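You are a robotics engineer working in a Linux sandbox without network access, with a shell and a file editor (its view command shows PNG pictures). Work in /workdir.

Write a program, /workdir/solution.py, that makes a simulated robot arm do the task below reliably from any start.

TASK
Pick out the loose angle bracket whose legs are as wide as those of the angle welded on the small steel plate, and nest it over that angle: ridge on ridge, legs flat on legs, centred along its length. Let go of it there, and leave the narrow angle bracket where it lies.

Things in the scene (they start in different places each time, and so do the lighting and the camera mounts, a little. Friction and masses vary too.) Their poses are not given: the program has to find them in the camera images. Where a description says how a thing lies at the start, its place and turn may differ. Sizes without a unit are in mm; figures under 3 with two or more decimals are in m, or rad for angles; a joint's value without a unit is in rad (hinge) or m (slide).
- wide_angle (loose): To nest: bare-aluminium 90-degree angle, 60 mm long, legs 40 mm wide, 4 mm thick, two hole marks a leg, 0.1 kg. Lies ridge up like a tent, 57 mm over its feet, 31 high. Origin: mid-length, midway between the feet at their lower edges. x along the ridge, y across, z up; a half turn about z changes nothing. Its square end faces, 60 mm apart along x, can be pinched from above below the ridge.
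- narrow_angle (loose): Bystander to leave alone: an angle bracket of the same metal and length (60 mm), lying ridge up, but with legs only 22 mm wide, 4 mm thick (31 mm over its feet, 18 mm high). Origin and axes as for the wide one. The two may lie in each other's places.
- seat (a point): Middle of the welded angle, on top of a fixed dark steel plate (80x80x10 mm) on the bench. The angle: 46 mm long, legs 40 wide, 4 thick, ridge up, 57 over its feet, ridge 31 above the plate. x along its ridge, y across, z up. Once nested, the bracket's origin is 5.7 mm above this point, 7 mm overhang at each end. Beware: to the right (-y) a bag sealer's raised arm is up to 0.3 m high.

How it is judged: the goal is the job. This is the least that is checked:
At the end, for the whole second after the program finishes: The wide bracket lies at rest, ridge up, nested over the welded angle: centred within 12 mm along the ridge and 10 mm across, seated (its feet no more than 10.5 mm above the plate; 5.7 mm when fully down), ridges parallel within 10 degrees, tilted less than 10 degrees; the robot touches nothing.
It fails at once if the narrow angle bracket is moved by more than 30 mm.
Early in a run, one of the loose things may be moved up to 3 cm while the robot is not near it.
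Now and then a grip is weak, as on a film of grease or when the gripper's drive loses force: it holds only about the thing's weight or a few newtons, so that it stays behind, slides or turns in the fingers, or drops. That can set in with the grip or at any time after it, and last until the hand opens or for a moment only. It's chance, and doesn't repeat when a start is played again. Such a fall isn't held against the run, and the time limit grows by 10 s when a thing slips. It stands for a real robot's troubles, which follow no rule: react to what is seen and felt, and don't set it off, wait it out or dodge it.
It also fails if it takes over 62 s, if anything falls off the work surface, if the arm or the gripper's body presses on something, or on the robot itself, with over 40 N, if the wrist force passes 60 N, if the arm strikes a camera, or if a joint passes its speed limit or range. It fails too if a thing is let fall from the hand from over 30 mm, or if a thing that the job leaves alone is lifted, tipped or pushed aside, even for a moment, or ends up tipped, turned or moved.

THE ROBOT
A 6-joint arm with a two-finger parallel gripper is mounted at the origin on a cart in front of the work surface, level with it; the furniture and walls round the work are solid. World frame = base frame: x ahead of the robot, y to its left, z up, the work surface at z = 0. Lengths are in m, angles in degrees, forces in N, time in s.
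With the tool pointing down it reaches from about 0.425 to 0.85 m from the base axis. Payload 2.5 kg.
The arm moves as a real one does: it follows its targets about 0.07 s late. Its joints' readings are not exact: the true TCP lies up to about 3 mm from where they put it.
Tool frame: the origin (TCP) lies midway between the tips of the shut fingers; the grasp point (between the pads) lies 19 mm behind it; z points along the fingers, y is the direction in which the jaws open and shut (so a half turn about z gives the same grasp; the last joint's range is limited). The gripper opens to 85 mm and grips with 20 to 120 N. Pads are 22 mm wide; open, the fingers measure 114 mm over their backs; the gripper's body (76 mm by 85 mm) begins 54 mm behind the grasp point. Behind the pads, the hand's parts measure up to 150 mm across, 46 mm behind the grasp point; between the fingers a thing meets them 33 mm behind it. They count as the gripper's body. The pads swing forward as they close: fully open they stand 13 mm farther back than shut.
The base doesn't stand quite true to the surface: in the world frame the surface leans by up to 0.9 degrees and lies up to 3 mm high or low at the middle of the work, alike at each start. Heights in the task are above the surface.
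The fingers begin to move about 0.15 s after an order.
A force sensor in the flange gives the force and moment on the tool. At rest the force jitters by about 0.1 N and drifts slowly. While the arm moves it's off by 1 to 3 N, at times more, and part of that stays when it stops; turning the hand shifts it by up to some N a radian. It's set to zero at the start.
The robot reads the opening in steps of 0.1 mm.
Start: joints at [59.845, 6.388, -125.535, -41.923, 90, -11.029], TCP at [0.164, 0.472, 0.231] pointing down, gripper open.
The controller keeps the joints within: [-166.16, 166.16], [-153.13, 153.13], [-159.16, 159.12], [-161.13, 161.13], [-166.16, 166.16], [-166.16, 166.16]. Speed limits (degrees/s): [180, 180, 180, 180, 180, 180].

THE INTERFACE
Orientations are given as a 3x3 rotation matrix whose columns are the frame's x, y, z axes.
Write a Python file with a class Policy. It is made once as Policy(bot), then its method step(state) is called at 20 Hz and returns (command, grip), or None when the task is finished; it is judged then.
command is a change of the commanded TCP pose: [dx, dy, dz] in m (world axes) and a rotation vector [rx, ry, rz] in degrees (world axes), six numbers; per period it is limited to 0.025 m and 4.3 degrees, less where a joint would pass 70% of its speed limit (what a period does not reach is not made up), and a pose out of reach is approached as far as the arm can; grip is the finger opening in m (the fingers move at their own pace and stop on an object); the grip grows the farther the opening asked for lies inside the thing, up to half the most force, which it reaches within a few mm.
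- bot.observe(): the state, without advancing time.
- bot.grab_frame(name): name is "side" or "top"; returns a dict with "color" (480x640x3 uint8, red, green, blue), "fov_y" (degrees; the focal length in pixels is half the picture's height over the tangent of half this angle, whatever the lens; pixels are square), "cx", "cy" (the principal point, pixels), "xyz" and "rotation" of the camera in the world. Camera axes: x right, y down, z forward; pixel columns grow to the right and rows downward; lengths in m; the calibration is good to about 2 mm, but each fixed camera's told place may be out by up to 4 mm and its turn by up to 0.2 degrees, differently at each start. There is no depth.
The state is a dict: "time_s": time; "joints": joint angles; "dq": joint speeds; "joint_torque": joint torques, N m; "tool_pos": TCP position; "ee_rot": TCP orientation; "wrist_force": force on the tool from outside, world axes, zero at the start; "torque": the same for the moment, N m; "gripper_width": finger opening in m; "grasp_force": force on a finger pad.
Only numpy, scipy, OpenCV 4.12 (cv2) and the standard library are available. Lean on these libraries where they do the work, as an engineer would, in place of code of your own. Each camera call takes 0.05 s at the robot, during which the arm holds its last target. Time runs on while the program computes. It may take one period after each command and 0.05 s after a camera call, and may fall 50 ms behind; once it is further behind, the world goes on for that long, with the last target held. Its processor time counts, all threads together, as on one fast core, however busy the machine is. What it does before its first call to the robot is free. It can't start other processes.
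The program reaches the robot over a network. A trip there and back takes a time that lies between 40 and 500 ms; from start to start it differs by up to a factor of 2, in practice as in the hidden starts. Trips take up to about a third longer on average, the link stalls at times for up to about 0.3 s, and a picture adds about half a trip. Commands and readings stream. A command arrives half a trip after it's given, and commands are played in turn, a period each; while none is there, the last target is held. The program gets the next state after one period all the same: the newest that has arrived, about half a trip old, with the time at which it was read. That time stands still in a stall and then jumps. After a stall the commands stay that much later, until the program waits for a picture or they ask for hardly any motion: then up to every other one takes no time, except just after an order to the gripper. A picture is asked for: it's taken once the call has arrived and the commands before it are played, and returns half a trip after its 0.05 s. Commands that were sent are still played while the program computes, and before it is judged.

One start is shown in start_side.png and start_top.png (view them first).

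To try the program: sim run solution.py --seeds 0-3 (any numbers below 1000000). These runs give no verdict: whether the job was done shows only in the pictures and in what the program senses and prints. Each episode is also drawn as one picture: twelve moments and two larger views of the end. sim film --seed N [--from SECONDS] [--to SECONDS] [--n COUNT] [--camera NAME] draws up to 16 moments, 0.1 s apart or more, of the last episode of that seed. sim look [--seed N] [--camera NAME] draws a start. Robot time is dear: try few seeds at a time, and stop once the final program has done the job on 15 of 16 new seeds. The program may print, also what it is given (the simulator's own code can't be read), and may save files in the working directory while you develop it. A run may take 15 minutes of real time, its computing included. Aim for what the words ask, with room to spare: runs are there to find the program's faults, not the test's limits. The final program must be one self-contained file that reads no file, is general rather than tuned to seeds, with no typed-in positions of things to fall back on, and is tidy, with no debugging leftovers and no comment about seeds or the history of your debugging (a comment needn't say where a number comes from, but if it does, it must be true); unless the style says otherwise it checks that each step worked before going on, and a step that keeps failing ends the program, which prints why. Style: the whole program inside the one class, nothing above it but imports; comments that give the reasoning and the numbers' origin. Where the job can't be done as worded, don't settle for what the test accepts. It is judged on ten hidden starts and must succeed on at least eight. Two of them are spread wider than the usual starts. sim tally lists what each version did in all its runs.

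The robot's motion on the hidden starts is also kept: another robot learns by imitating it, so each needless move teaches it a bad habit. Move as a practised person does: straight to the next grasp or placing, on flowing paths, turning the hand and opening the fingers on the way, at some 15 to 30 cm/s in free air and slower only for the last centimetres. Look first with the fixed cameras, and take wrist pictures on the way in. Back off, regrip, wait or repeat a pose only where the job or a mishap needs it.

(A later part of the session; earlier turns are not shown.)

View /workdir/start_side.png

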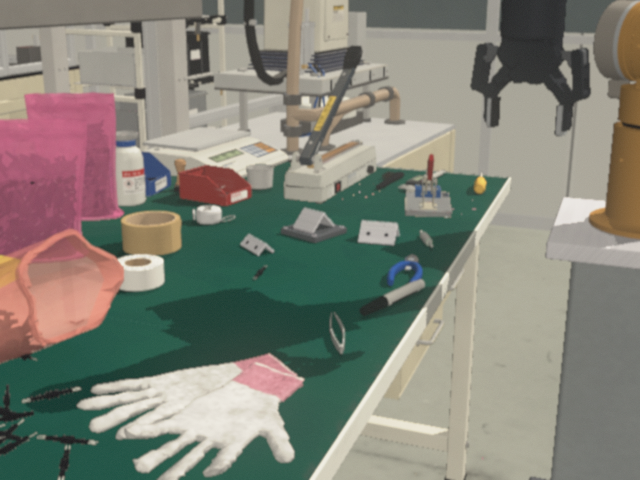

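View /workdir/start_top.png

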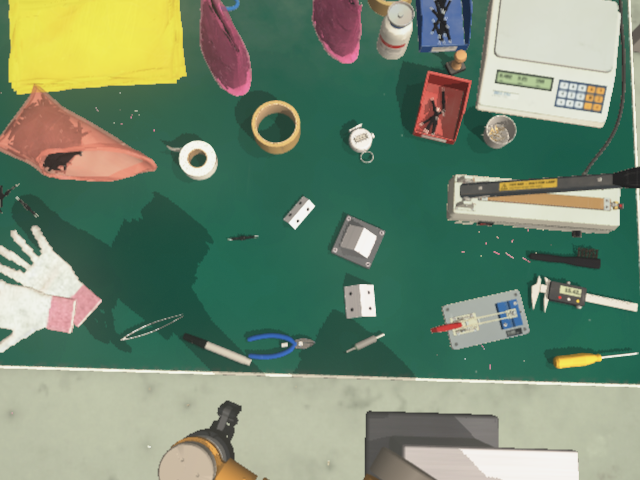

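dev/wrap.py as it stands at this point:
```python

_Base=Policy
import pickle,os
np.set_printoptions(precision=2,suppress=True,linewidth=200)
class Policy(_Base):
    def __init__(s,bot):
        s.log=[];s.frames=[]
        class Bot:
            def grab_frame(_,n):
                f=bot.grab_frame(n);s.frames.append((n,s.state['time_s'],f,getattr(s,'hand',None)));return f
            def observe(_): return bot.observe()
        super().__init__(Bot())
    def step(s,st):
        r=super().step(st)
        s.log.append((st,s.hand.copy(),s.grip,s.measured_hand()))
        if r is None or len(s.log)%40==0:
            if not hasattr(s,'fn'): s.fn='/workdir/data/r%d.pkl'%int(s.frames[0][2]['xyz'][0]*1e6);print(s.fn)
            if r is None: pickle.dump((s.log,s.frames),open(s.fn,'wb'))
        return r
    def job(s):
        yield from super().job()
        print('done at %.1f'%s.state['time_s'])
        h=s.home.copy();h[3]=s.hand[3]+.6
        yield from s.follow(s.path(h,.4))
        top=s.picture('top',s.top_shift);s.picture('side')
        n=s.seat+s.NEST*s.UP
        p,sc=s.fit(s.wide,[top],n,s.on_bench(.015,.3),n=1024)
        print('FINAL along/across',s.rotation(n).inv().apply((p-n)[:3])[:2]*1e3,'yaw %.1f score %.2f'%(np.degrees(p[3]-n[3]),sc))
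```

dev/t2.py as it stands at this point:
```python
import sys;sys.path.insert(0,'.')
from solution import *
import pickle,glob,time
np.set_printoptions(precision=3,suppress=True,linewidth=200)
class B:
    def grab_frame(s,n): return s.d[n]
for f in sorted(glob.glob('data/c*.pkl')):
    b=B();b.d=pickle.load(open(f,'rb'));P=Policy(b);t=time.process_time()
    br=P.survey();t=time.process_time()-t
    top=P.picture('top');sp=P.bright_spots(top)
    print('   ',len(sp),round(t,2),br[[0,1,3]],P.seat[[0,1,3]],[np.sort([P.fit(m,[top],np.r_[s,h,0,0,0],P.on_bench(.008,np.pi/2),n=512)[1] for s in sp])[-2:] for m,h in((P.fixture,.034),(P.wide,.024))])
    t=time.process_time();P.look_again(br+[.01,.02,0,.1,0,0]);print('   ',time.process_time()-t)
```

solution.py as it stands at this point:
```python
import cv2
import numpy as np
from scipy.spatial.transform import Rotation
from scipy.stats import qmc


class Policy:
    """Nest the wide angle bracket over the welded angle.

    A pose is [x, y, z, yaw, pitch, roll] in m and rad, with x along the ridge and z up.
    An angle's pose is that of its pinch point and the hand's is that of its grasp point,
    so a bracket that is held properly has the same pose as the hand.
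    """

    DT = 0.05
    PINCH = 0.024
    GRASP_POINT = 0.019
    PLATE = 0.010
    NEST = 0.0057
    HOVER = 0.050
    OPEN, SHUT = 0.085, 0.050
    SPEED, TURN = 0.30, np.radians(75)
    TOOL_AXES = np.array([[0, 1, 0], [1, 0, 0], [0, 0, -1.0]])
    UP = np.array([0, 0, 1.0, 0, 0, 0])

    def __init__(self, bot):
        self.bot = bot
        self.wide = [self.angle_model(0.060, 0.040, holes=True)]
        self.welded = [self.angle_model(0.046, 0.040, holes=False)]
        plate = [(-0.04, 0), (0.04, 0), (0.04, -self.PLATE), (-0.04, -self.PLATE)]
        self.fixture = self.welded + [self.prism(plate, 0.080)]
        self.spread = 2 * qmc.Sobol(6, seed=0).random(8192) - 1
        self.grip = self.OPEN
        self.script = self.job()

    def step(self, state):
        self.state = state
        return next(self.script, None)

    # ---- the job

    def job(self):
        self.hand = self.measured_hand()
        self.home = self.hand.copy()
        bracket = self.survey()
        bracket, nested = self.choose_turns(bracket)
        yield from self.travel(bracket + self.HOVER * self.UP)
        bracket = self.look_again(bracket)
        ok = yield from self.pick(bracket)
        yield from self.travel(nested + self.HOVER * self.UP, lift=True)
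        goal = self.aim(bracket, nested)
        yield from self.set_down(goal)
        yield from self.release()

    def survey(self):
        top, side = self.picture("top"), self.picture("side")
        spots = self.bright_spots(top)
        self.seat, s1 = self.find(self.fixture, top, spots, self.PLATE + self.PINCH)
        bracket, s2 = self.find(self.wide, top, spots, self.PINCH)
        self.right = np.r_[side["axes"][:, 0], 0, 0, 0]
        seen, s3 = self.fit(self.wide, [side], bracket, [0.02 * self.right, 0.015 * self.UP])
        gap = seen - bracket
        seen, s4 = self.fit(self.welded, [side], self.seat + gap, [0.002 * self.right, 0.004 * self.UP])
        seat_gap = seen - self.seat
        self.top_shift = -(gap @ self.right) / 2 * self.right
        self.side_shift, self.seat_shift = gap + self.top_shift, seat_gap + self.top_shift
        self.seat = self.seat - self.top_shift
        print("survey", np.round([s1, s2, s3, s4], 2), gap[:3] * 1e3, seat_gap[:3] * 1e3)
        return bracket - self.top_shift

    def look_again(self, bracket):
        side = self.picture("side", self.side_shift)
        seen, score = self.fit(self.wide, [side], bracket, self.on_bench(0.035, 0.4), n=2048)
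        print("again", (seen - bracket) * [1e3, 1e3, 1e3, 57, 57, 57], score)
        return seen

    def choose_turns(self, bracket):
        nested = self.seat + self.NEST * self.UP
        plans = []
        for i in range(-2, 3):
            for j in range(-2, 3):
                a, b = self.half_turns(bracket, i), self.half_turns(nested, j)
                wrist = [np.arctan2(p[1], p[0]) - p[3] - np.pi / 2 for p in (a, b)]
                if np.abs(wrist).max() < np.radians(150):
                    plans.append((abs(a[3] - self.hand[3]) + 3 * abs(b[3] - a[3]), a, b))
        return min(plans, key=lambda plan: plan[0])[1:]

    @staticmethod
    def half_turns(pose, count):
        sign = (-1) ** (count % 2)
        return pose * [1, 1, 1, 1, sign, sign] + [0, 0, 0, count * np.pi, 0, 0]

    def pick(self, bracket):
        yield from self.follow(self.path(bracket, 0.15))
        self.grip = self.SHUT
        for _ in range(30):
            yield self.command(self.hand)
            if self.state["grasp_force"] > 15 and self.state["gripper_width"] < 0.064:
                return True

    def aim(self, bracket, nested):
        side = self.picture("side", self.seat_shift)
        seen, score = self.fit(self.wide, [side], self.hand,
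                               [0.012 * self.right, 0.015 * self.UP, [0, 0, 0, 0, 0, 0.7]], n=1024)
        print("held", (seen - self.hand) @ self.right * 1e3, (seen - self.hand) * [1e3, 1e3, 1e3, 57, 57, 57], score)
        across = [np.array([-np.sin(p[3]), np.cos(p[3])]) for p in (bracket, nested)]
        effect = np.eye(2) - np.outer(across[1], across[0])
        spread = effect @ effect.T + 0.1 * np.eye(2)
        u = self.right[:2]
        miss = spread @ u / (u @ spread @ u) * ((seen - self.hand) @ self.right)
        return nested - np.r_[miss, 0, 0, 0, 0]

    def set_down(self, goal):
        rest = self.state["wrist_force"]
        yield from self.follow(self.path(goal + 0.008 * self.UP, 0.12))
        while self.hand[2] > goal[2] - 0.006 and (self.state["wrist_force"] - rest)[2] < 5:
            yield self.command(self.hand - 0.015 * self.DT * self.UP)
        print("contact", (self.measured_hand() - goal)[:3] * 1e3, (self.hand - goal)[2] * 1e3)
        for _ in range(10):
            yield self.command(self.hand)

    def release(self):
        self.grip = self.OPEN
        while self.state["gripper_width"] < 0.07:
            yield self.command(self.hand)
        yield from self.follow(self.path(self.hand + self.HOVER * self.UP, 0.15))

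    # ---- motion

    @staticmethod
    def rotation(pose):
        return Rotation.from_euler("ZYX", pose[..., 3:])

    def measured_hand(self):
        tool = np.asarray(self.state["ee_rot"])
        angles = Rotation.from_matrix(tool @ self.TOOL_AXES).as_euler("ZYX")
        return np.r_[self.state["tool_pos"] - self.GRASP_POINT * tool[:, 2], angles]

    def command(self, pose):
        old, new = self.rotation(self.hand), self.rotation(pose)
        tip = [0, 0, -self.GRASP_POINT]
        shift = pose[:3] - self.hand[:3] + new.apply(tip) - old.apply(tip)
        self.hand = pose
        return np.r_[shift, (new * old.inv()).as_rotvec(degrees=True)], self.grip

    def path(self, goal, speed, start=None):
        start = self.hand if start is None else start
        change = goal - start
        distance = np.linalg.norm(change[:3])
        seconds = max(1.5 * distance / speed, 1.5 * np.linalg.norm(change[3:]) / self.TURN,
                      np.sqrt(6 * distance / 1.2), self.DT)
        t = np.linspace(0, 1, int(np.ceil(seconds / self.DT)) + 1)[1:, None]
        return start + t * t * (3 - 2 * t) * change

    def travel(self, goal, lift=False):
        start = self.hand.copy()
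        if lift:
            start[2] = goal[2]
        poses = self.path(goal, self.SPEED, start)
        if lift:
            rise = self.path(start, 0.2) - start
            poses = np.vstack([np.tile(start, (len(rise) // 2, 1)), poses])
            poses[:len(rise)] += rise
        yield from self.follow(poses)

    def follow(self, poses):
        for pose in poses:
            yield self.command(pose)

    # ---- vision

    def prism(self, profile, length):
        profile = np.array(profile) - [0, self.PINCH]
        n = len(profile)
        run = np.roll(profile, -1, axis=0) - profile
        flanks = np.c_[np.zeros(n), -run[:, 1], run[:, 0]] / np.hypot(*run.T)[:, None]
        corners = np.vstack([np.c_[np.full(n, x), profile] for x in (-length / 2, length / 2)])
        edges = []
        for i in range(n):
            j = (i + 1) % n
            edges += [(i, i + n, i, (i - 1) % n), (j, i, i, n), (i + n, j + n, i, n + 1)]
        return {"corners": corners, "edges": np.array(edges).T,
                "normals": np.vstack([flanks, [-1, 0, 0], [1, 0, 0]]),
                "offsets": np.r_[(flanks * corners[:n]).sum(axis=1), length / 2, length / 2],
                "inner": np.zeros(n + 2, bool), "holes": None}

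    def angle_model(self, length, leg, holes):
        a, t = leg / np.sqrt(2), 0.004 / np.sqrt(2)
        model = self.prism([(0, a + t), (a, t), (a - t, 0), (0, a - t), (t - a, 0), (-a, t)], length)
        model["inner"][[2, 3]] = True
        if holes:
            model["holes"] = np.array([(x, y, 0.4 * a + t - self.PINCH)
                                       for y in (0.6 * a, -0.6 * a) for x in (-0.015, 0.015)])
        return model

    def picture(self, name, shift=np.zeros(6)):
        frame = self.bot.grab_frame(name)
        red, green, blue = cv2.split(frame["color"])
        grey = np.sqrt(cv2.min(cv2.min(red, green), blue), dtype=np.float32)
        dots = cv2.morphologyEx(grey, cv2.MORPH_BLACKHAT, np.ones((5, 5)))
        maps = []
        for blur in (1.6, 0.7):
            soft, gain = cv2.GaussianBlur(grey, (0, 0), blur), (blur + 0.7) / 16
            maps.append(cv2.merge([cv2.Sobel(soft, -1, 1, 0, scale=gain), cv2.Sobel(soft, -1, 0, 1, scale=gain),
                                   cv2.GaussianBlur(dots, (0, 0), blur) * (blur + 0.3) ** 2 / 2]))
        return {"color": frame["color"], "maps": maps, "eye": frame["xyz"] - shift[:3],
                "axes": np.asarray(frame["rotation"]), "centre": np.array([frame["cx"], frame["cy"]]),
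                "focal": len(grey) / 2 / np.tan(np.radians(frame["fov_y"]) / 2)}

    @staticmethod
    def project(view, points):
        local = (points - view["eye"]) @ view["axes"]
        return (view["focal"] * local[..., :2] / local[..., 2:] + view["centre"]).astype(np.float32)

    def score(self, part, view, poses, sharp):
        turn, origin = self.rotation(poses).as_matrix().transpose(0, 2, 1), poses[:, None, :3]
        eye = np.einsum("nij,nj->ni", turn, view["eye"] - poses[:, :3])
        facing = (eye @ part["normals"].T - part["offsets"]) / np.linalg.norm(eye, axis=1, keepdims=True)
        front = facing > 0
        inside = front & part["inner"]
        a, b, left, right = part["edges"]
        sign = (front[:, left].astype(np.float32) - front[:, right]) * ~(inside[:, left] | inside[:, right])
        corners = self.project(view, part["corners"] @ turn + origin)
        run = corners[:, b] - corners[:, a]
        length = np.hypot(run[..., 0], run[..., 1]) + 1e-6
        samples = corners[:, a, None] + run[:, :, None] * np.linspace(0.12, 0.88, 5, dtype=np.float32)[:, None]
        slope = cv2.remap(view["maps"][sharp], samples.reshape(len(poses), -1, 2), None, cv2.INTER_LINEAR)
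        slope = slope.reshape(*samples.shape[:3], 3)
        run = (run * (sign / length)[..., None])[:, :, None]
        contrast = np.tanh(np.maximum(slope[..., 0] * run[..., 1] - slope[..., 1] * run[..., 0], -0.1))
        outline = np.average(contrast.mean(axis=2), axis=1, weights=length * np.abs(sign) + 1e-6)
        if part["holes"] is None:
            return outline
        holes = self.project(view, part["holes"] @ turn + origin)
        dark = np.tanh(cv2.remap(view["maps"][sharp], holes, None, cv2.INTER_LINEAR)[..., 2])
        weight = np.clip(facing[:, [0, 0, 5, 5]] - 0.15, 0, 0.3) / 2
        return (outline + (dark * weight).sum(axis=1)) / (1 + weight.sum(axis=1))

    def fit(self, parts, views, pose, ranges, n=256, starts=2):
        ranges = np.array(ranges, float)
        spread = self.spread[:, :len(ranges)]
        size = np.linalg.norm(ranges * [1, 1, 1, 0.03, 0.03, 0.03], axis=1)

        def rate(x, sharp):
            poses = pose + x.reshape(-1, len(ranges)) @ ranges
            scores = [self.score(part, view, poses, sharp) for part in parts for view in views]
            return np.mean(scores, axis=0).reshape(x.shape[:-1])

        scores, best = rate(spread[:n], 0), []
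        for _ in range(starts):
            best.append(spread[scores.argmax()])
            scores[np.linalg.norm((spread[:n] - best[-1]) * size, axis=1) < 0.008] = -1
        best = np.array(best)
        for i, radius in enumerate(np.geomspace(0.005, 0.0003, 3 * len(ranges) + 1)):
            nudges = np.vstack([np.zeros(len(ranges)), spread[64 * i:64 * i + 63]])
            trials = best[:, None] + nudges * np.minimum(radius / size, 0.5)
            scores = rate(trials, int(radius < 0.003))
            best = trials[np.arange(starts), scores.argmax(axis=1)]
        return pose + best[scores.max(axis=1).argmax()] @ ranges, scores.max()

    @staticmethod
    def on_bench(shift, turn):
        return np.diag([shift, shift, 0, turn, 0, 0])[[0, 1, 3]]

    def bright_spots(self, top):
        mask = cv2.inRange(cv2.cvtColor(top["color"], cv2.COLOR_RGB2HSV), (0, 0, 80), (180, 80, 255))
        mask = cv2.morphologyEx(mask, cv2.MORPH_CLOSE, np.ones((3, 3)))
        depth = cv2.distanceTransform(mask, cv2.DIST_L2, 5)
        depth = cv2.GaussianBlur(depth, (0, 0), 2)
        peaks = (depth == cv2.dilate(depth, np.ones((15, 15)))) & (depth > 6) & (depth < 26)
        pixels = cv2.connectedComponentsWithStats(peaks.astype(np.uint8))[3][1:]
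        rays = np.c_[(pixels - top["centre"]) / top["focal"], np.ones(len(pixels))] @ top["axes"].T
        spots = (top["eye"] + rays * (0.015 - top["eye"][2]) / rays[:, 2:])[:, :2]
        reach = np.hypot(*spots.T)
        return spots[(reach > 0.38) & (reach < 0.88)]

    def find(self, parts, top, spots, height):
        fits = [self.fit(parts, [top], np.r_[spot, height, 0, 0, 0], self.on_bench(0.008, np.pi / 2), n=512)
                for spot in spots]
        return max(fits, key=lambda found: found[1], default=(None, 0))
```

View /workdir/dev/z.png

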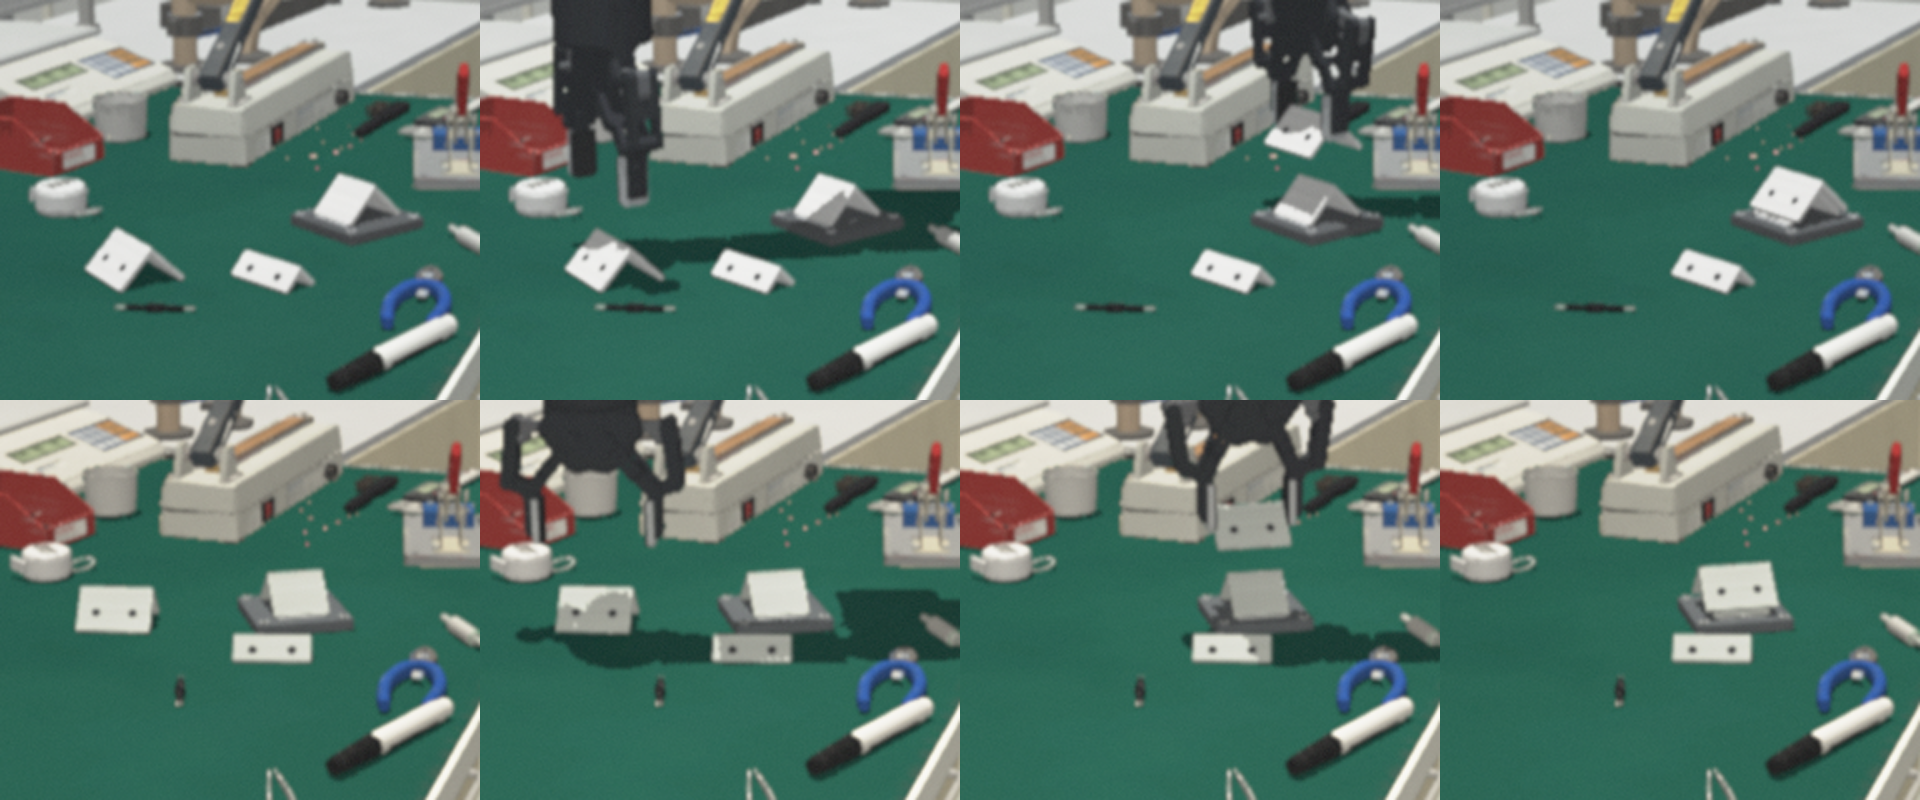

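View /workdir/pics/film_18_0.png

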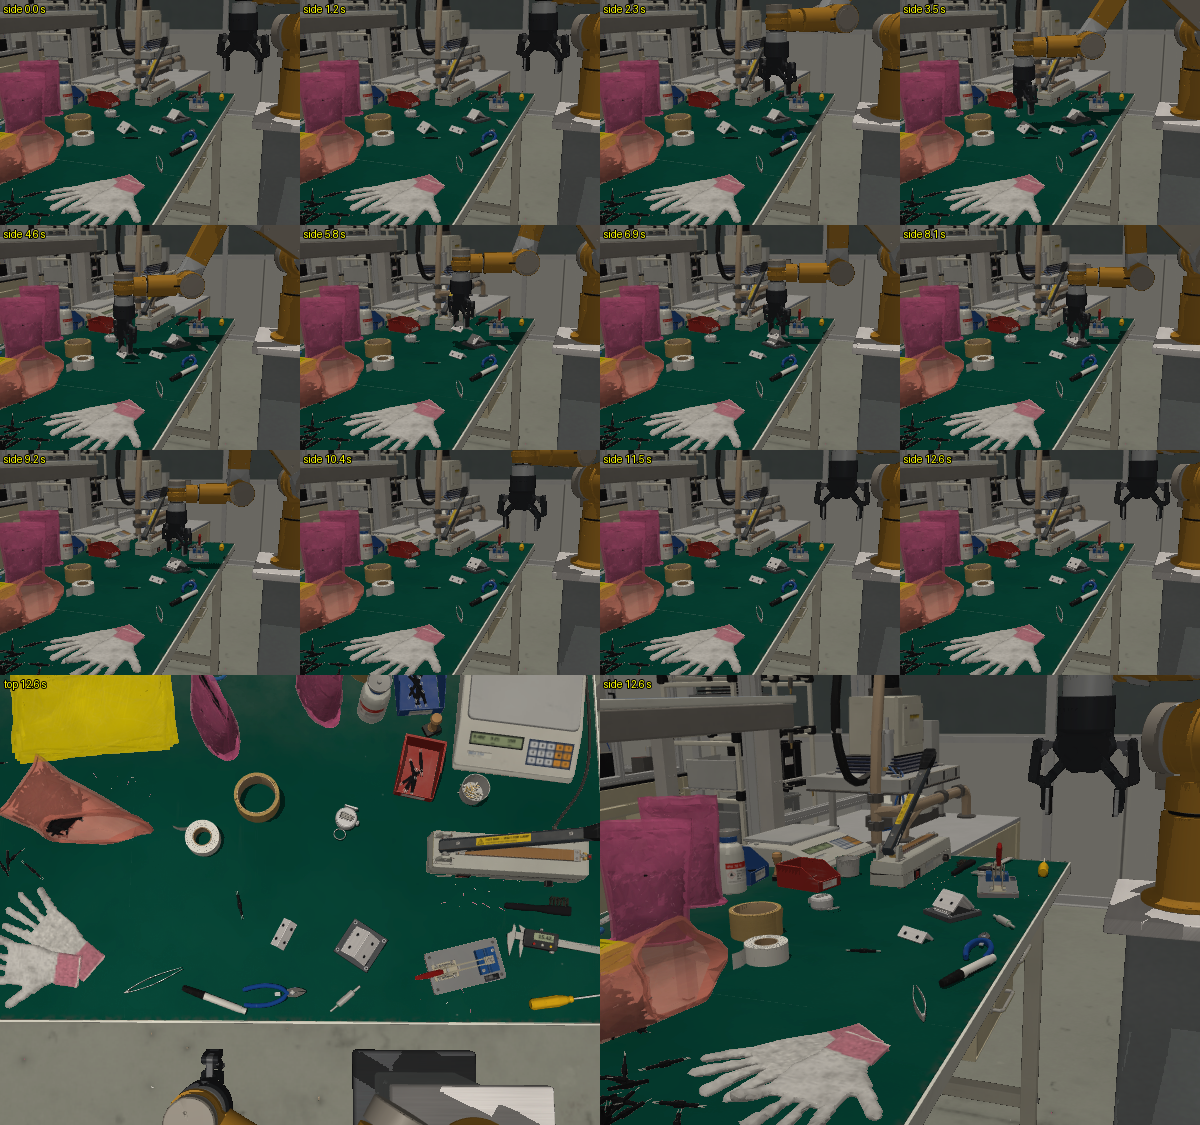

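```bash
cd /workdir; python3 - <<'E'
import pickle,numpy as np
np.set_printoptions(precision=4,suppress=True,linewidth=200)
log,fr=pickle.load(open('data/r315062.pkl','rb'))
for st,h,g,m in log[:4]+log[60::25]: print(st['time_s'],st['tool_pos'],st['joints'],np.degrees([np.arctan2(m[1],m[0]),m[3]]))
E
cat > solution.py <<'E'
import cv2
import numpy as np
from scipy.spatial.transform import Rotation
from scipy.stats import qmc


class Policy:
    """Nest the wide angle bracket over the welded angle.

    The parts are found by fitting 3-D outlines to the camera pictures. The bracket is pinched
    by its end faces, aimed once more above the seat, set down by touch and checked by eye.

    A pose is [x, y, z, yaw, pitch, roll] in m and rad, with x along the ridge and z up. An
    angle's pose is that of its pinch point and the hand's is that of its grasp point, so a
    bracket that is held properly has the same pose as the hand.
    """

    DT = 0.05            # control period
    GRASP_POINT = 0.019  # behind the TCP
    # Pinch point above an angle's feet. The fingertips then cover all of the apex that a 22 mm
    # pad can reach and stay about 10 mm off the bench, whose height may be out by 8 mm.
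    PINCH = 0.024
    PLATE = 0.010        # thickness of the steel plate
    NEST = 0.0057        # nested bracket above the welded angle
    # Waiting height above a grasp or the seat: the side camera sees under the fingers, and a
    # carried bracket clears the welded ridge by 25 mm, more than it can sag in the pads.
    HOVER = 0.050
    OPEN, SHUT = 0.085, 0.050  # SHUT is 10 mm inside the bracket, which gives the full grip
    SPEED, TURN = 0.32, np.radians(75)  # peak rates; the controller caps turns at 86 degrees/s
    ATTEMPTS = 5
    # Tool axes in the hand's frame: the jaws open along the ridge and the fingers point down.
    TOOL_AXES = np.array([[0, 1, 0], [1, 0, 0], [0, 0, -1.0]])
    UP = np.array([0, 0, 1.0, 0, 0, 0])
    ROLL = np.array([0, 0, 0, 0, 0, 1.0])

    class Mishap(Exception):
        """A step did not work; the bracket has to be found and picked again."""

    class Stuck(Exception):
        """The job cannot go on."""

    def __init__(self, bot):
        self.bot = bot
        self.wide = [self.angle_model(0.060, 0.040, holes=True)]
        self.narrow = [self.angle_model(0.060, 0.022, holes=True)]
        self.welded = [self.angle_model(0.046, 0.040, holes=False)]
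        plate = [(-0.04, 0), (0.04, 0), (0.04, -self.PLATE), (-0.04, -self.PLATE)]
        self.fixture = self.welded + [self.prism(plate, 0.080)]
        self.spread = 2 * qmc.Sobol(6, seed=0).random(4096) - 1
        self.grip = self.OPEN
        self.script = self.job()

    def step(self, state):
        self.state = state
        try:
            return next(self.script, None)
        except self.Stuck as reason:
            print("Stopped:", reason)
            return None

    # ------------------------------------------------------------------ the job

    def job(self):
        bracket = self.survey()
        # The arm sags for a moment when the run starts. By now it has settled on its target,
        # so this reading is the pose that the commands add up from.
        self.state = self.bot.observe()
        self.hand = self.home = self.measured_hand()
        self.home_wrist = np.radians(self.state["joints"][5])

        for attempt in range(self.ATTEMPTS):
            bracket, nested = self.choose_turns(bracket)
            placed = False
            try:
                yield from self.follow(self.path(bracket + self.HOVER * self.UP))
                if attempt == 0:
                    bracket = self.look_again(bracket)
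                shallow = yield from self.pick(bracket)
                yield from self.carry(nested + self.HOVER * self.UP)
                yield from self.set_down(self.aim(bracket, nested, shallow))
                placed = True
            except self.Mishap as mishap:
                print("Mishap:", mishap)
            yield from self.let_go()
            bracket = yield from self.take_stock(nested if placed else bracket, placed)
            if self.is_nested(bracket):
                print("The wide bracket is nested.")
                return
        raise self.Stuck(f"the bracket is not nested after {self.ATTEMPTS} attempts")

    def survey(self):
        """Find the seat and both brackets, reconcile the cameras and return the wide bracket."""
        # Right parts score 0.7 (seat) or 0.94 (brackets) and more, the best clutter under 0.55.
        for _ in range(3):
            top, side = self.picture("top"), self.picture("side")
            spots = self.bright_spots(top)
            seat, seat_score = self.find(self.fixture, top, spots, self.PLATE)
            bracket, wide_score = self.find(self.wide, top, spots, 0)
            bystander, narrow_score = self.find(self.narrow, top, spots, 0)
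            if seat_score < 0.58 or min(wide_score, narrow_score) < 0.7:
                continue
            # Each camera may be out by about 9 mm at the bench. Measure where the side camera
            # sees the parts, so that its later pictures can be read as changes from these. The
            # seat gets a shift of its own because the bench leans.
            self.sideways = np.r_[side["axes"][:, 0], 0, 0, 0]
            ranges = np.array([0.02 * self.sideways, 0.015 * self.UP])
            gaps = [self.fit(parts, [side], pose, ranges) for parts, pose in
                    ((self.wide, bracket), (self.narrow, bystander))]
            gap, gap_score = gaps[0][0] - bracket, gaps[0][1]
            if gap_score < 0.6:  # partly hidden: the other bracket shows the same shift
                gap, gap_score = gaps[1][0] - bystander, gaps[1][1]
            if gap_score > 0.6:
                break
        else:
            raise self.Stuck("cannot make out the seat and both brackets")
        seen, _ = self.fit(self.welded, [side], seat + gap, [0.002 * self.sideways, 0.004 * self.UP])
        # Both cameras measure the sideways direction about equally well: split the difference.
        self.top_shift = -(gap @ self.sideways) / 2 * self.sideways
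        self.side_shift, self.seat_shift = gap + self.top_shift, seen - seat + self.top_shift
        self.seat, self.bystander = seat - self.top_shift, bystander - self.top_shift
        return bracket - self.top_shift

    def choose_turns(self, bracket):
        """Of the equivalent half turns for picking and placing, take those that turn least."""
        def wrist(pose):
            # The last joint takes up the base's swing, less the hand's own turn.
            swing = np.arctan2(pose[1], pose[0]) - np.arctan2(self.home[1], self.home[0])
            return self.home_wrist + swing - (pose[3] - self.home[3])

        picks, places = ([turned for turned in (self.half_turns(pose, n) for n in range(-3, 4))
                          if abs(wrist(turned)) < np.radians(150)]  # its range is 166 degrees
                         for pose in (bracket, self.seat + self.NEST * self.UP))
        # A turn with the bracket in hand counts more: it turns camera error into a miss across the seat.
        return min(((a, b) for a in picks for b in places),
                   key=lambda pair: abs(pair[0][3] - self.hand[3]) + 3 * abs(pair[1][3] - pair[0][3]))

    def look_again(self, bracket):
        """Either bracket may have been moved by 3 cm. The hand now hides them from above."""
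        side = self.picture("side", self.side_shift)
        bystander = self.track(self.narrow, side, self.bystander, 0.035)
        if bystander is not None:
            self.bystander = bystander
        bracket = self.track(self.wide, side, bracket, 0.035)
        if bracket is None:
            raise self.Mishap("the bracket is no longer where it was seen")
        return bracket

    def pick(self, bracket):
        """Pinch the end faces. Returns how far above the pinch point the pads had to stay."""
        self.grip, shallow = self.room_for_fingers(bracket)
        rest = self.state["wrist_force"]
        poses = self.path(bracket + shallow * self.UP, speed=0.15)
        for i, pose in enumerate(poses):
            if len(poses) - i <= 3:  # the fingers start three periods after the order
                self.grip = self.SHUT
            yield self.command(pose)
            self.check_free(rest)
        for _ in range(30):
            yield self.command(self.hand)
            self.check_free(rest)
            if self.state["gripper_width"] < 0.054:
                raise self.Mishap("the fingers closed on nothing")
            if self.holding() and self.state["grasp_force"] > 15:
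                return shallow
        raise self.Mishap("no firm grip on the end faces")

    def room_for_fingers(self, bracket):
        """Opening and extra height at which the fingertips clear the fixture and the bystander."""
        for opening in (self.OPEN, 0.072):
            # The strip swept by each tip: 22 mm wide, from the end face to the finger's back,
            # 14 mm under the grasp point when closed on the bracket.
            reach = np.linspace(0.030, opening / 2 + 0.015, 8)
            tips = [(end * x, y, -0.014) for end in (-1, 1) for x in reach for y in np.linspace(-0.011, 0.011, 5)]
            tips = bracket[:3] + self.rotation(bracket).apply(tips)
            shallow = 0.0
            # Half length, half width and top of each obstacle, and the slope of its flanks.
            for pose, length, width, top, slope in ((self.seat, 0.040, 0.040, self.PLATE, 0),
                                                    (self.seat, 0.023, 0.029, self.PLATE + 0.031, 1),
                                                    (self.bystander, 0.030, 0.016, 0.018, 1)):
                x, y, _ = np.abs(self.rotation(pose).inv().apply(tips - pose[:3])).T
                over = (x < length + 0.003) & (y < width + 0.003)
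                shallow = np.max(top - slope * y + 0.005 - tips[:, 2], where=over, initial=shallow)
            if shallow <= 0.013:  # leaves 8 mm of the apex between the pads
                return opening, shallow
        raise self.Stuck("no room for the fingers at the bracket's ends")

    def check_free(self, rest):
        # 15 N is well above the sensor's error in motion (about 3 N).
        if self.state["wrist_force"][2] - rest[2] > 15:
            raise self.Mishap("a finger came down on something")

    def holding(self):
        # The 60 mm bracket reads about 58 mm in the squeezed pads.
        return 0.054 < self.state["gripper_width"] < 0.063

    def carry(self, goal):
        """Lift and cross in one sweep; the crossing starts when the lift is half done."""
        above = self.hand + max(goal[2] - self.hand[2], 0) * self.UP
        rise = self.path(above, speed=0.2) - above
        poses = np.vstack([np.tile(above, (len(rise) // 2, 1)), self.path(goal, start=above),
                           np.tile(goal, (len(rise), 1))])
        poses[:len(rise)] += rise
        for pose in poses:
            stride = pose - self.hand
            if not stride.any():
                break
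            yield self.command(pose)
            if not self.holding():
                for share in (0.8, 0.6, 0.4, 0.2):  # brake smoothly
                    yield self.command(self.hand + share * stride)
                raise self.Mishap("the bracket slipped out of the fingers")

    def aim(self, picked, nested, shallow):
        """See how the bracket hangs above the seat and return the hand pose that nests it."""
        side = self.picture("side", self.seat_shift)
        self.state = self.bot.observe()
        if not self.holding():
            raise self.Mishap("the bracket slipped out above the seat")
        expected = self.hand - shallow * self.UP
        seen, score = self.fit(self.wide, [side], expected, [0.012 * self.sideways, 0.006 * self.UP])
        # In a weak grip it may have sunk by up to 20 mm or turned about its ridge. A fit with
        # more freedom always scores a little better, so it must win clearly.
        slid, slid_score = self.fit(self.wide, [side], self.hand - 0.008 * self.UP,
                                    [0.012 * self.sideways, 0.014 * self.UP, 0.7 * self.ROLL], n=1024)
        if slid_score > score + 0.06:
            seen, score = slid, slid_score
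        if score < 0.4:  # nothing recognised: go by the joints, and by touch
            seen = expected
        # The camera shows only the sideways part of the miss. An unknown offset e between the
        # pictures and the arm causes the miss `effect @ e`, because the part of e across the
        # bracket was taken along in the grip. Take the likeliest miss that fits what is seen.
        across = [np.array([-np.sin(pose[3]), np.cos(pose[3])]) for pose in (picked, nested)]
        effect = np.eye(2) - np.outer(across[1], across[0])
        covariance = effect @ effect.T + 0.1 * np.eye(2)
        u, offset = self.sideways[:2], seen - self.hand
        miss = np.r_[covariance @ u / (u @ covariance @ u) * (offset[:2] @ u), offset[2]]
        goal = nested - offset[5] * self.ROLL
        goal[:3] -= (self.rotation(goal) * self.rotation(self.hand).inv()).apply(miss)
        return goal

    def set_down(self, goal):
        """Lower the bracket until the seat is felt."""
        # Seated, the arm pushes back with about 13 N/mm, and a touch takes 0.35 s to act on.
        # So the last 3 mm go at 6 mm/s, and never more than 3 mm beyond the expected height.
        rest = self.state["wrist_force"]
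        creep = goal + np.arange(0.003, -0.003, -0.006 * self.DT)[:, None] * self.UP
        for pose in np.vstack([self.path(creep[0], speed=0.12), creep[1:]]):
            yield self.command(pose)
            if not self.holding():
                raise self.Mishap("the bracket slipped out on the way down")
            height = self.measured_hand()[2]
            # While the arm is still fast its force reading is out by a few N.
            if self.state["wrist_force"][2] - rest[2] > (3.5 if height < goal[2] + 0.004 else 10):
                # Take back the travel ordered since the touch.
                yield self.command(self.hand + (height - self.hand[2]) * self.UP)
                return

    def let_go(self):
        """Open the fingers, and rise clear if the hand is low."""
        self.grip = self.OPEN
        for _ in range(30):
            if self.state["gripper_width"] > 0.064:
                break
            yield self.command(self.hand)
        else:
            raise self.Stuck("the fingers do not open")
        rise = min(self.seat[2] + self.NEST + self.HOVER - self.hand[2], self.HOVER)
        if rise > 0.02:
            yield from self.follow(self.path(self.hand + rise * self.UP, speed=0.18))

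    def take_stock(self, expected, placed):
        """Return the bracket's pose after the hand has opened."""
        if placed:
            along = np.r_[np.cos(expected[3]), np.sin(expected[3]), 0, 0, 0, 0]
            seen, score = self.fit(self.wide, [self.picture("side", self.seat_shift)], expected,
                                   [0.012 * along, 0.006 * self.UP, 0.25 * self.ROLL], n=512)
            if score > 0.55 and self.is_nested(seen):
                return seen
        elif expected[2] == self.PINCH:
            # It lay flat on the bench, and may simply have stayed behind.
            seen = self.track(self.wide, self.picture("side", self.side_shift), expected, 0.012)
            if seen is not None and np.linalg.norm((seen - expected)[:2]) < 0.015:
                return seen
        # Swing back towards the start: 35 degrees takes the arm out of the top camera's way.
        start, place = (np.arctan2(pose[1], pose[0]) for pose in (self.home, self.hand))
        bearing = min(max(place, np.arctan2(expected[1], expected[0])) + np.radians(35), start)
        radius = np.hypot(*self.home[:2])
        aside = np.array([radius * np.cos(bearing), radius * np.sin(bearing), self.home[2],
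                          self.hand[3] + bearing - place, 0, 0])
        yield from self.follow(self.path(aside))
        return self.search()

    def search(self):
        """Find a bracket that has fallen: flat on the bench, or leaning on the fixture."""
        top, side = self.picture("top", self.top_shift), self.picture("side", self.side_shift)
        spots = self.bright_spots(top)
        flat, score = self.find(self.wide, top, spots, 0)
        if score > 0.9:
            return flat
        near = [spot for spot in spots if np.linalg.norm(spot - self.seat[:2]) < 0.1]
        guesses = [np.r_[spot, self.PINCH + 0.015, 0, 0, 0] for spot in [flat[:2], self.seat[:2], *near]]
        seen, score = self.fit(self.wide, [top, side], guesses,
                               np.diag([0.02, 0.02, 0.018, np.pi / 2, 0.5, 0.8]), n=4096, starts=24)
        seen, score = self.fit(self.wide, [top, side], seen, np.diag([0.004] * 3 + [0.1] * 3))
        if score < 0.58:
            raise self.Stuck("cannot find the wide bracket lying ridge up")
        return seen

    def is_nested(self, pose):
        """About two thirds of the task's tolerances, which leaves the rest for the cameras."""
        seat = self.rotation(self.seat).inv()
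        offset = seat.apply(pose[:3] - self.seat[:3]) - [0, 0, self.NEST]
        axes = (seat * self.rotation(pose)).as_matrix()
        return (np.all(np.abs(offset) < [0.008, 0.006, 0.003])
                and min(abs(axes[0, 0]), axes[2, 2]) > np.cos(np.radians(7)))

    # ------------------------------------------------------------------ motion

    @staticmethod
    def rotation(pose):
        return Rotation.from_euler("ZYX", pose[..., 3:])

    @staticmethod
    def half_turns(pose, count):
        sign = (-1) ** (count % 2)
        return pose * [1, 1, 1, 1, sign, sign] + [0, 0, 0, count * np.pi, 0, 0]

    def measured_hand(self):
        tool = np.asarray(self.state["ee_rot"])
        angles = Rotation.from_matrix(tool @ self.TOOL_AXES).as_euler("ZYX")
        return np.r_[self.state["tool_pos"] - self.GRASP_POINT * tool[:, 2], angles]

    def command(self, pose):
        """The TCP step that takes the commanded hand to this pose."""
        old, new = self.rotation(self.hand), self.rotation(pose)
        tip = [0, 0, -self.GRASP_POINT]
        shift = pose[:3] - self.hand[:3] + new.apply(tip) - old.apply(tip)
        self.hand = pose
        return np.r_[shift, (new * old.inv()).as_rotvec(degrees=True)], self.grip

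    def path(self, goal, speed=SPEED, start=None):
        """One pose per period along a straight line, easing in and out."""
        start = self.hand if start is None else start
        change = goal - start
        distance = np.linalg.norm(change[:3])
        # This cubic peaks at 1.5 times its mean speed; it starts and ends at 6 d / T^2 <= 1.2 m/s^2.
        seconds = max(1.5 * distance / speed, 1.5 * np.linalg.norm(change[3:]) / self.TURN,
                      np.sqrt(6 * distance / 1.2), self.DT)
        t = np.linspace(0, 1, int(np.ceil(seconds / self.DT)) + 1)[1:, None]
        done = t * t * (3 - 2 * t)
        poses = start + done * change
        # Bow outwards if the line would cut into the 0.425 m round the base that is out of reach.
        radius = np.hypot(poses[:, :1], poses[:, 1:2])
        cut = max(min(0.44, radius[0, 0], radius[-1, 0]) - radius.min(), 0)
        poses[:, :2] *= 1 + 4 * done * (1 - done) * cut / radius
        return poses

    def follow(self, poses):
        for pose in poses:
            yield self.command(pose)

    # ------------------------------------------------------------------ vision

    def prism(self, profile, length):
        """A (y, z) profile, listed clockwise, drawn out along x.

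        An edge is (corner, corner, face on its left, face on its right).
        """
        profile = np.array(profile) - [0, self.PINCH]
        n = len(profile)
        run = np.roll(profile, -1, axis=0) - profile
        flanks = np.c_[np.zeros(n), -run[:, 1], run[:, 0]] / np.hypot(*run.T)[:, None]
        corners = np.vstack([np.c_[np.full(n, x), profile] for x in (-length / 2, length / 2)])
        edges = []
        for i in range(n):
            j = (i + 1) % n
            edges += [(i, i + n, i, (i - 1) % n), (j, i, i, n), (i + n, j + n, i, n + 1)]
        return {"corners": corners, "edges": np.array(edges).T,
                "normals": np.vstack([flanks, [-1, 0, 0], [1, 0, 0]]),
                "offsets": np.r_[(flanks * corners[:n]).sum(axis=1), length / 2, length / 2],
                "inner": np.zeros(n + 2, bool), "holes": None}

    def angle_model(self, length, leg, holes):
        """A 4 mm thick right angle lying ridge up; faces 0 and 5 are its outer flanks."""
        a, t = leg / np.sqrt(2), 0.004 / np.sqrt(2)
        model = self.prism([(0, a + t), (a, t), (a - t, 0), (0, a - t), (t - a, 0), (-a, t)], length)
        model["inner"][[2, 3]] = True
        if holes:
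            # Measured in top pictures: 15 mm either side of the middle, 60% of the way down the
            # leg. They tell the ridge's direction, as the wide bracket's outline is nearly square.
            model["holes"] = np.array([(x, y, 0.4 * a + t - self.PINCH)
                                       for y in (0.6 * a, -0.6 * a) for x in (-0.015, 0.015)])
        return model

    def picture(self, name, shift=np.zeros(6)):
        """Take a picture; `shift` is how far from their true places this camera sees things."""
        frame = self.bot.grab_frame(name)
        # The weakest colour channel is high only on white or grey things, not on the green mat.
        # Its root keeps edges in the arm's shadow comparable with lit ones.
        red, green, blue = cv2.split(frame["color"])
        grey = np.sqrt(cv2.min(cv2.min(red, green), blue), dtype=np.float32)
        dots = cv2.morphologyEx(grey, cv2.MORPH_BLACKHAT, np.ones((5, 5)))
        # Gradient and dark dots: blurred for the search, sharp for the final fit. The gains
        # make up for the blur, so that a clear edge or hole gives about 2 in both.
        maps = []
        for blur in (1.6, 0.7):
            soft, gain = cv2.GaussianBlur(grey, (0, 0), blur), (blur + 0.7) / 16
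            maps.append(cv2.merge([cv2.Sobel(soft, -1, 1, 0, scale=gain), cv2.Sobel(soft, -1, 0, 1, scale=gain),
                                   cv2.GaussianBlur(dots, (0, 0), blur) * (blur + 0.3) ** 2 / 2]))
        return {"color": frame["color"], "maps": maps, "eye": frame["xyz"] - shift[:3],
                "axes": np.asarray(frame["rotation"]), "centre": np.array([frame["cx"], frame["cy"]]),
                "focal": len(grey) / 2 / np.tan(np.radians(frame["fov_y"]) / 2)}

    @staticmethod
    def project(view, points):
        local = (points - view["eye"]) @ view["axes"]
        return (view["focal"] * local[..., :2] / local[..., 2:] + view["centre"]).astype(np.float32)

    def score(self, part, view, poses, sharp):
        """For each pose, the share (0 to 1) of the part's outline and holes that the picture bears out."""
        turn, origin = self.rotation(poses).as_matrix().transpose(0, 2, 1), poses[:, None, :3]
        eye = np.einsum("nij,nj->ni", turn, view["eye"] - poses[:, :3])
        facing = (eye @ part["normals"].T - part["offsets"]) / np.linalg.norm(eye, axis=1, keepdims=True)
        # An edge is on the outline if just one of its faces looks at the camera; the sign says on
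        # which side the metal is. Edges of a visible inner face are dim or hidden, so left out.
        front = facing > 0
        inside = front & part["inner"]
        a, b, left, right = part["edges"]
        sign = (front[:, left].astype(np.float32) - front[:, right]) * ~(inside[:, left] | inside[:, right])
        corners = self.project(view, part["corners"] @ turn + origin)
        run = corners[:, b] - corners[:, a]
        length = np.hypot(run[..., 0], run[..., 1]) + 1e-6
        samples = corners[:, a, None] + run[:, :, None] * np.linspace(0.12, 0.88, 5, dtype=np.float32)[:, None]
        slope = cv2.remap(view["maps"][sharp], samples.reshape(len(poses), -1, 2), None, cv2.INTER_LINEAR)
        slope = slope.reshape(*samples.shape[:3], 3)
        run = (run * (sign / length)[..., None])[:, :, None]
        # Saturating both ways keeps one strong edge, or a hidden one, from ruling the score.
        contrast = np.tanh(np.maximum(slope[..., 0] * run[..., 1] - slope[..., 1] * run[..., 0], -0.1))
        outline = np.average(contrast.mean(axis=2), axis=1, weights=length * np.abs(sign) + 1e-6)
        if part["holes"] is None:
            return outline
        holes = self.project(view, part["holes"] @ turn + origin)
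        dark = np.tanh(cv2.remap(view["maps"][sharp], holes, None, cv2.INTER_LINEAR)[..., 2])
        weight = np.clip(facing[:, [0, 0, 5, 5]] - 0.15, 0, 0.3) / 2  # holes seen edge-on do not count
        return (outline + (dark * weight).sum(axis=1)) / (1 + weight.sum(axis=1))

    def fit(self, parts, views, guesses, ranges, n=256, starts=2):
        """Best pose and score within about +-ranges (a pose change per row) of the guesses.

        The score has many local peaks and is cheap in batches. So n Sobol samples round each
        guess give a few distinct starts, which are refined by ever closer samples.
        """
        ranges = np.array(ranges, float)
        spread = self.spread[:, :len(ranges)]
        lever = np.array([1, 1, 1, 0.03, 0.03, 0.03])  # a turn moves the outline by about 30 mm/rad

        def rate(batches, sharp):
            return np.array([np.mean([self.score(part, view, poses, sharp) for part in parts for view in views],
                                     axis=0) for poses in batches])

        trials = np.reshape(guesses, (-1, 1, 6)) + spread[:n] @ ranges
        scores, best = rate(trials, 0).ravel(), []
        trials = trials.reshape(-1, 6)
        for _ in range(starts):
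            best.append(trials[scores.argmax()])
            scores[np.linalg.norm((trials - best[-1]) * lever, axis=1) < 0.008] = -1
        best = np.array(best)
        size = np.linalg.norm(ranges * lever, axis=1)
        for i, radius in enumerate(np.geomspace(0.005, 0.0003, 3 * len(ranges) + 1)):
            nudges = np.vstack([np.zeros(len(ranges)), spread[64 * i:64 * i + 63]])
            trials = best[:, None] + (nudges * np.minimum(radius / size, 0.5)) @ ranges
            scores = rate([trials.reshape(-1, 6)], int(radius < 0.003)).reshape(starts, -1)
            best = trials[np.arange(starts), scores.argmax(axis=1)]
        return best[scores.max(axis=1).argmax()], scores.max()

    @staticmethod
    def on_bench(shift, turn):
        """Fit ranges for a thing that lies flat."""
        return np.diag([shift, shift, 0, turn, 0, 0])[[0, 1, 3]]

    def bright_spots(self, top):
        """Bench positions of the pale, part-sized patches that the arm can reach."""
        mask = cv2.inRange(cv2.cvtColor(top["color"], cv2.COLOR_RGB2HSV), (0, 0, 80), (180, 80, 255))
        mask = cv2.morphologyEx(mask, cv2.MORPH_CLOSE, np.ones((5, 5)))  # fills the hole marks
        # At 1.9 mm a pixel the parts' middles lie 8 (narrow bracket) to 21 (plate) pixels deep.
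        depth = cv2.GaussianBlur(cv2.distanceTransform(mask, cv2.DIST_L2, 5), (0, 0), 2)
        peaks = (depth == cv2.dilate(depth, np.ones((15, 15)))) & (depth > 5) & (depth < 26)
        pixels = cv2.connectedComponentsWithStats(peaks.astype(np.uint8))[3][1:]
        rays = np.c_[(pixels - top["centre"]) / top["focal"], np.ones(len(pixels))] @ top["axes"].T
        spots = (top["eye"] + rays * (0.015 - top["eye"][2]) / rays[:, 2:])[:, :2]  # at half a part's height
        reach = np.hypot(*spots.T)
        spots = spots[(reach > 0.38) & (reach < 0.88)]
        if not len(spots):
            raise self.Stuck("no parts in the top picture")
        return spots

    def find(self, parts, top, spots, level):
        """Best fit over all spots of a part whose feet stand at this level."""
        guesses = [np.r_[spot, level + self.PINCH, 0, 0, 0] for spot in spots]
        return self.fit(parts, [top], guesses, self.on_bench(0.01, np.pi / 2), starts=6)

    def track(self, parts, side, pose, reach):
        """New pose of a flat-lying bracket near its last one, or None if it is not seen there."""
        seen, score = self.fit(parts, [side], pose, self.on_bench(reach, 0.5), n=1024, starts=3)
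        return seen if score > 0.6 else None
E
python3 - <<'E'
s=open('dev/wrap.py').read()
s=s.replace("    def job(s):","""    def fit(s,parts,views,g,r,**k):
        p,sc=super().fit(parts,views,g,r,**k)
        import sys
        nm=sys._getframe(1).f_code.co_name
        if nm not in('find','survey','job','<listcomp>'):
            d=(p-np.reshape(g,(-1,6))[0])*[1e3,1e3,1e3,57,57,57]
            print('  %.1f %s %.2f'%(s.state['time_s'],nm,sc),d.round(1))
        return p,sc
    def set_down(s,goal):
        yield from super().set_down(goal)
        print('  touch',(s.measured_hand()-goal)[:3]*1e3,'cmd %.1f'%((s.hand-goal)[2]*1e3))
    def room_for_fingers(s,b):
        r=super().room_for_fingers(b)
        if r[1]>0: print('  room',r)
        return r
    def job(s):""").replace("        r=super().step(st)","        r=super().step(st)\n        if not hasattr(s,'hand'): return r")
open('dev/wrap.py','w').write(s)
E
cat > dev/t2.py <<'E'
import sys;sys.path.insert(0,'.')
from solution import *
import pickle,glob,time
np.set_printoptions(precision=3,suppress=True,linewidth=200)
class B:
    def grab_frame(s,n): return s.d[n]
for f in sorted(glob.glob('data/c*.pkl')):
    b=B();b.d=pickle.load(open(f,'rb'));P=Policy(b);t=time.process_time()
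    br=P.survey();t=time.process_time()-t
    top=P.picture('top');sp=P.bright_spots(top)
    side=P.picture('side',P.side_shift);rng=np.random.default_rng(0);bad=[0,0]
    for k in range(15):
        a=rng.uniform(0,7);d=np.r_[.03*np.cos(a),.03*np.sin(a),0,rng.uniform(-.4,.4),0,0]
        for i,(m,p) in enumerate(((P.wide,br),(P.narrow,P.bystander))):
            q=P.track(m,side,p+d,.035); bad[i]+= q is None or np.abs((q-p)*[1,1,1,.03,1,1]).max()>.005
    print(len(sp),round(t,2),br[[0,1,3]],P.seat[[0,1,3]],np.array([P.find(m,top,sp,h)[1] for m,h in((P.fixture,.01),(P.wide,0),(P.narrow,0))]),bad,P.room_for_fingers(br))
E
python3 dev/t2.py
```

```text
0.0 [0.1615 0.4684 0.2247] [  59.8431    6.6755 -125.9437  -41.6678   90.0006  -11.0292] [ 70.968  -19.1292]
1.025 [0.1615 0.4684 0.2247] [  59.8446    6.6738 -125.9411  -41.6685   90.0008  -11.0295] [ 70.969  -19.1274]
1.0833 [0.1615 0.4685 0.2247] [  59.844     6.6726 -125.9403  -41.6703   90.0006  -11.0286] [ 70.968  -19.1288]
1.1333 [0.1615 0.4684 0.2247] [  59.8432    6.6731 -125.941   -41.6692   90.0015  -11.0286] [ 70.9678 -19.1296]
4.3083 [0.5932 0.3303 0.0343] [ 20.698   53.8014 -94.6918 -58.8193  90.8956 -82.9736] [29.0849 13.6724]
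5.5583 [0.5846 0.3279 0.0688] [ 20.7645  48.3568 -97.5766 -56.5249  90.9122 -84.7317] [29.2667 15.4967]
7.0917 [0.4516 0.2746 0.0363] [  20.4424   44.1715 -127.0674  -81.0928   90.9635 -100.3903] [31.2678 30.8312]
8.35 [0.4555 0.2764 0.0271] [  20.5039   46.7961 -126.5056  -84.1158   90.9116 -100.4079] [31.2245 30.9119]
9.6167 [0.4475 0.2768 0.0737] [  20.8397   36.6034 -128.1902  -74.6702   90.9444 -100.3217] [31.7053 31.1599]
20 0.23 [ 0.554  0.393 -0.714] [ 0.426  0.218 -0.593] [0.774 0.964 0.967] [np.int64(0), np.int64(0)] (0.085, np.float64(0.0))
14 0.21 [0.624 0.284 0.885] [0.525 0.177 0.107] [0.755 0.953 0.957] [np.int64(0), np.int64(0)] (0.085, np.float64(0.0))
15 0.19 [0.591 0.326 0.228] [0.456 0.273 0.534] [0.708 0.95  0.951] [np.int64(0), np.int64(0)] (0.085, np.float64(0.0))
17 0.22 [ 0.561  0.368 -0.096] [ 0.531  0.221 -0.494] [0.751 0.953 0.946] [np.int64(0), np.int64(0)] (0.085, np.float64(0.0))
15 0.21 [0.493 0.263 1.115] [ 0.608  0.178 -0.258] [0.785 0.959 0.96 ] [np.int64(0), np.int64(0)] (0.085, np.float64(0.0))
16 0.2 [0.588 0.291 0.603] [ 0.514  0.121 -0.508] [0.802 0.971 0.973] [np.int64(0), np.int64(0)] (0.085, np.float64(0.0))
20 0.24 [0.47  0.456 1.592] [ 0.598  0.237 -0.147] [0.759 0.95  0.944] [np.int64(0), np.int64(0)] (0.085, np.float64(0.0))
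20 0.25 [0.524 0.323 0.549] [ 0.618  0.185 -0.331] [0.795 0.969 0.967] [np.int64(0), np.int64(0)] (0.085, np.float64(0.0))
18 0.23 [ 0.381  0.26  -1.746] [0.516 0.17  0.323] [0.796 0.96  0.957] [np.int64(0), np.int64(0)] (0.085, np.float64(0.0))
17 0.22 [0.41  0.282 0.388] [ 0.573  0.214 -0.568] [0.751 0.957 0.952] [np.int64(0), np.int64(0)] (0.085, np.float64(0.0))
17 0.2 [ 0.5    0.292 -1.069] [ 0.548  0.136 -0.421] [0.76  0.955 0.952] [np.int64(0), np.int64(0)] (0.085, np.float64(0.0))
15 0.19 [ 0.444  0.379 -0.96 ] [0.502 0.247 0.345] [0.803 0.967 0.968] [np.int64(0), np.int64(0)] (0.085, np.float64(0.0))
19 0.23 [ 0.662  0.26  -1.149] [ 0.411  0.213 -0.396] [0.802 0.957 0.975] [np.int64(0), np.int64(0)] (0.085, np.float64(0.0))
16 0.21 [0.49  0.437 1.372] [ 0.438  0.289 -0.276] [0.753 0.956 0.955] [np.int64(0), np.int64(0)] (0.085, np.float64(0.0))
13 0.19 [ 0.408  0.405 -1.643] [0.617 0.206 0.432] [0.773 0.958 0.948] [np.int64(0), np.int64(0)] (0.085, np.float64(0.0))
14 0.2 [0.362 0.255 1.022] [ 0.507  0.275 -0.551] [0.729 0.946 0.944] [np.int64(0), np.int64(0)] (0.085, np.float64(0.0))
```

```bash
cd /workdir; cat > dev/trk.py <<'E'
import numpy as np
np.set_printoptions(precision=1,suppress=True,linewidth=200)
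class Policy:
    def __init__(s,bot): s.bot=bot; s.g=s.run(); s.c=np.array([.164,.472,.231])
    def step(s,st): s.st=st; return next(s.g,None)
    def pr(s,t): print(t,'%.2f'%s.st['time_s'],(s.st['tool_pos']-s.c)*1e3,np.degrees(s.st['ee_rot'][:2,2]))
    def hold(s,n):
        for i in range(n):
            yield np.zeros(6),.085
            if i%4==1: s.pr('hold')
    def mv(s,d,n):
        t=np.linspace(0,1,n+1);f=np.diff(t*t*(3-2*t))
        for k in f:
            s.c=s.c+k*np.array(d); yield np.r_[k*np.array(d),0,0,0],.085
        print('moved',d)
    def run(s):
        yield from s.hold(20)
        yield from s.mv([.38,-.1,-.17],40); yield from s.hold(24)
        yield from s.mv([0,0,.06],11); yield from s.hold(24)
        yield from s.mv([0,0,-.06],14); yield from s.hold(24)
        yield from s.mv([0,0,.06],11); s.bot.grab_frame('side'); s.st=s.bot.observe(); s.pr('pic');s.bot.grab_frame('side'); s.st=s.bot.observe(); s.pr('pic');  yield from s.hold(16)
E
sim run dev/trk.py --seeds 1
```

```text
seed 1: ran (11.24 s)
  peaks (forces smoothed over 0.04 s; joint_speed as a share of its limit): {'wrist_N': 1.42, 'joint_speed': 0.19}
  printed:
    hold 0.02 [-2.4 -3.5 -6.2] [-0.5 -0.8]
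    hold 0.23 [-2.5 -3.5 -6.3] [-0.5 -0.8]
    hold 0.40 [-2.5 -3.6 -6.3] [-0.5 -0.8]
    hold 0.60 [-2.5 -3.6 -6.3] [-0.5 -0.8]
    hold 0.82 [-2.5 -3.5 -6.3] [-0.5 -0.8]
    moved [0.38, -0.1, -0.17]
    hold 3.03 [-7.1 -0.2 -1.5] [-0.3 -0.2]
    hold 3.23 [-0.5 -0.2 -1.3] [-0.1 -0. ]
    hold 3.42 [-0.6 -0.1 -0.9] [-0.1 -0. ]
    hold 3.62 [-0.2  0.1 -0. ] [-0. -0.]
    hold 3.81 [-0.2  0.3  0.2] [-0.  0.]
    hold 4.02 [-0.3  0.4  0.2] [-0. -0.]
    moved [0, 0, 0.06]
    hold 4.73 [  0.1   0.6 -16. ] [0.1 0.1]
    hold 4.97 [0.6 0.8 2.6] [0.2 0.1]
    hold 5.17 [-0.3  0.3  0.6] [-0. -0.]
    hold 5.37 [-0.3  0.4  0.3] [-0. -0.]
    hold 5.58 [-0.3  0.3  0.2] [-0. -0.]
    hold 5.77 [-0.3  0.3  0.2] [-0. -0.]
    moved [0, 0, -0.06]
    hold 6.68 [-1.  -0.   5.4] [-0.2 -0.1]
    hold 6.87 [-1.2 -0.1 -1.3] [-0.2 -0.1]
    hold 7.07 [-0.4  0.3 -0.4] [-0. -0.]
    hold 7.28 [-0.2  0.4  0.2] [0. 0.]
    hold 7.47 [-0.2  0.4  0.3] [0. 0.]
    hold 7.67 [-0.1  0.4  0.4] [0. 0.]
    moved [0, 0, 0.06]
    pic 8.68 [-0.2  0.3  1.2] [0. 0.]
    pic 8.94 [-0.2  0.4  0.5] [-0.  0.]
    hold 9.03 [-0.3  0.4  0.3] [-0. -0.]
    hold 9.24 [-0.3  0.4  0.2] [-0. -0.]
    hold 9.46 [-0.3  0.4  0.2] [-0. -0.]
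    hold 9.65 [-0.3  0.4  0.2] [-0. -0.]
seed 1 drawn, picture: /workdir/pics/film_19_1.png
1 run
```

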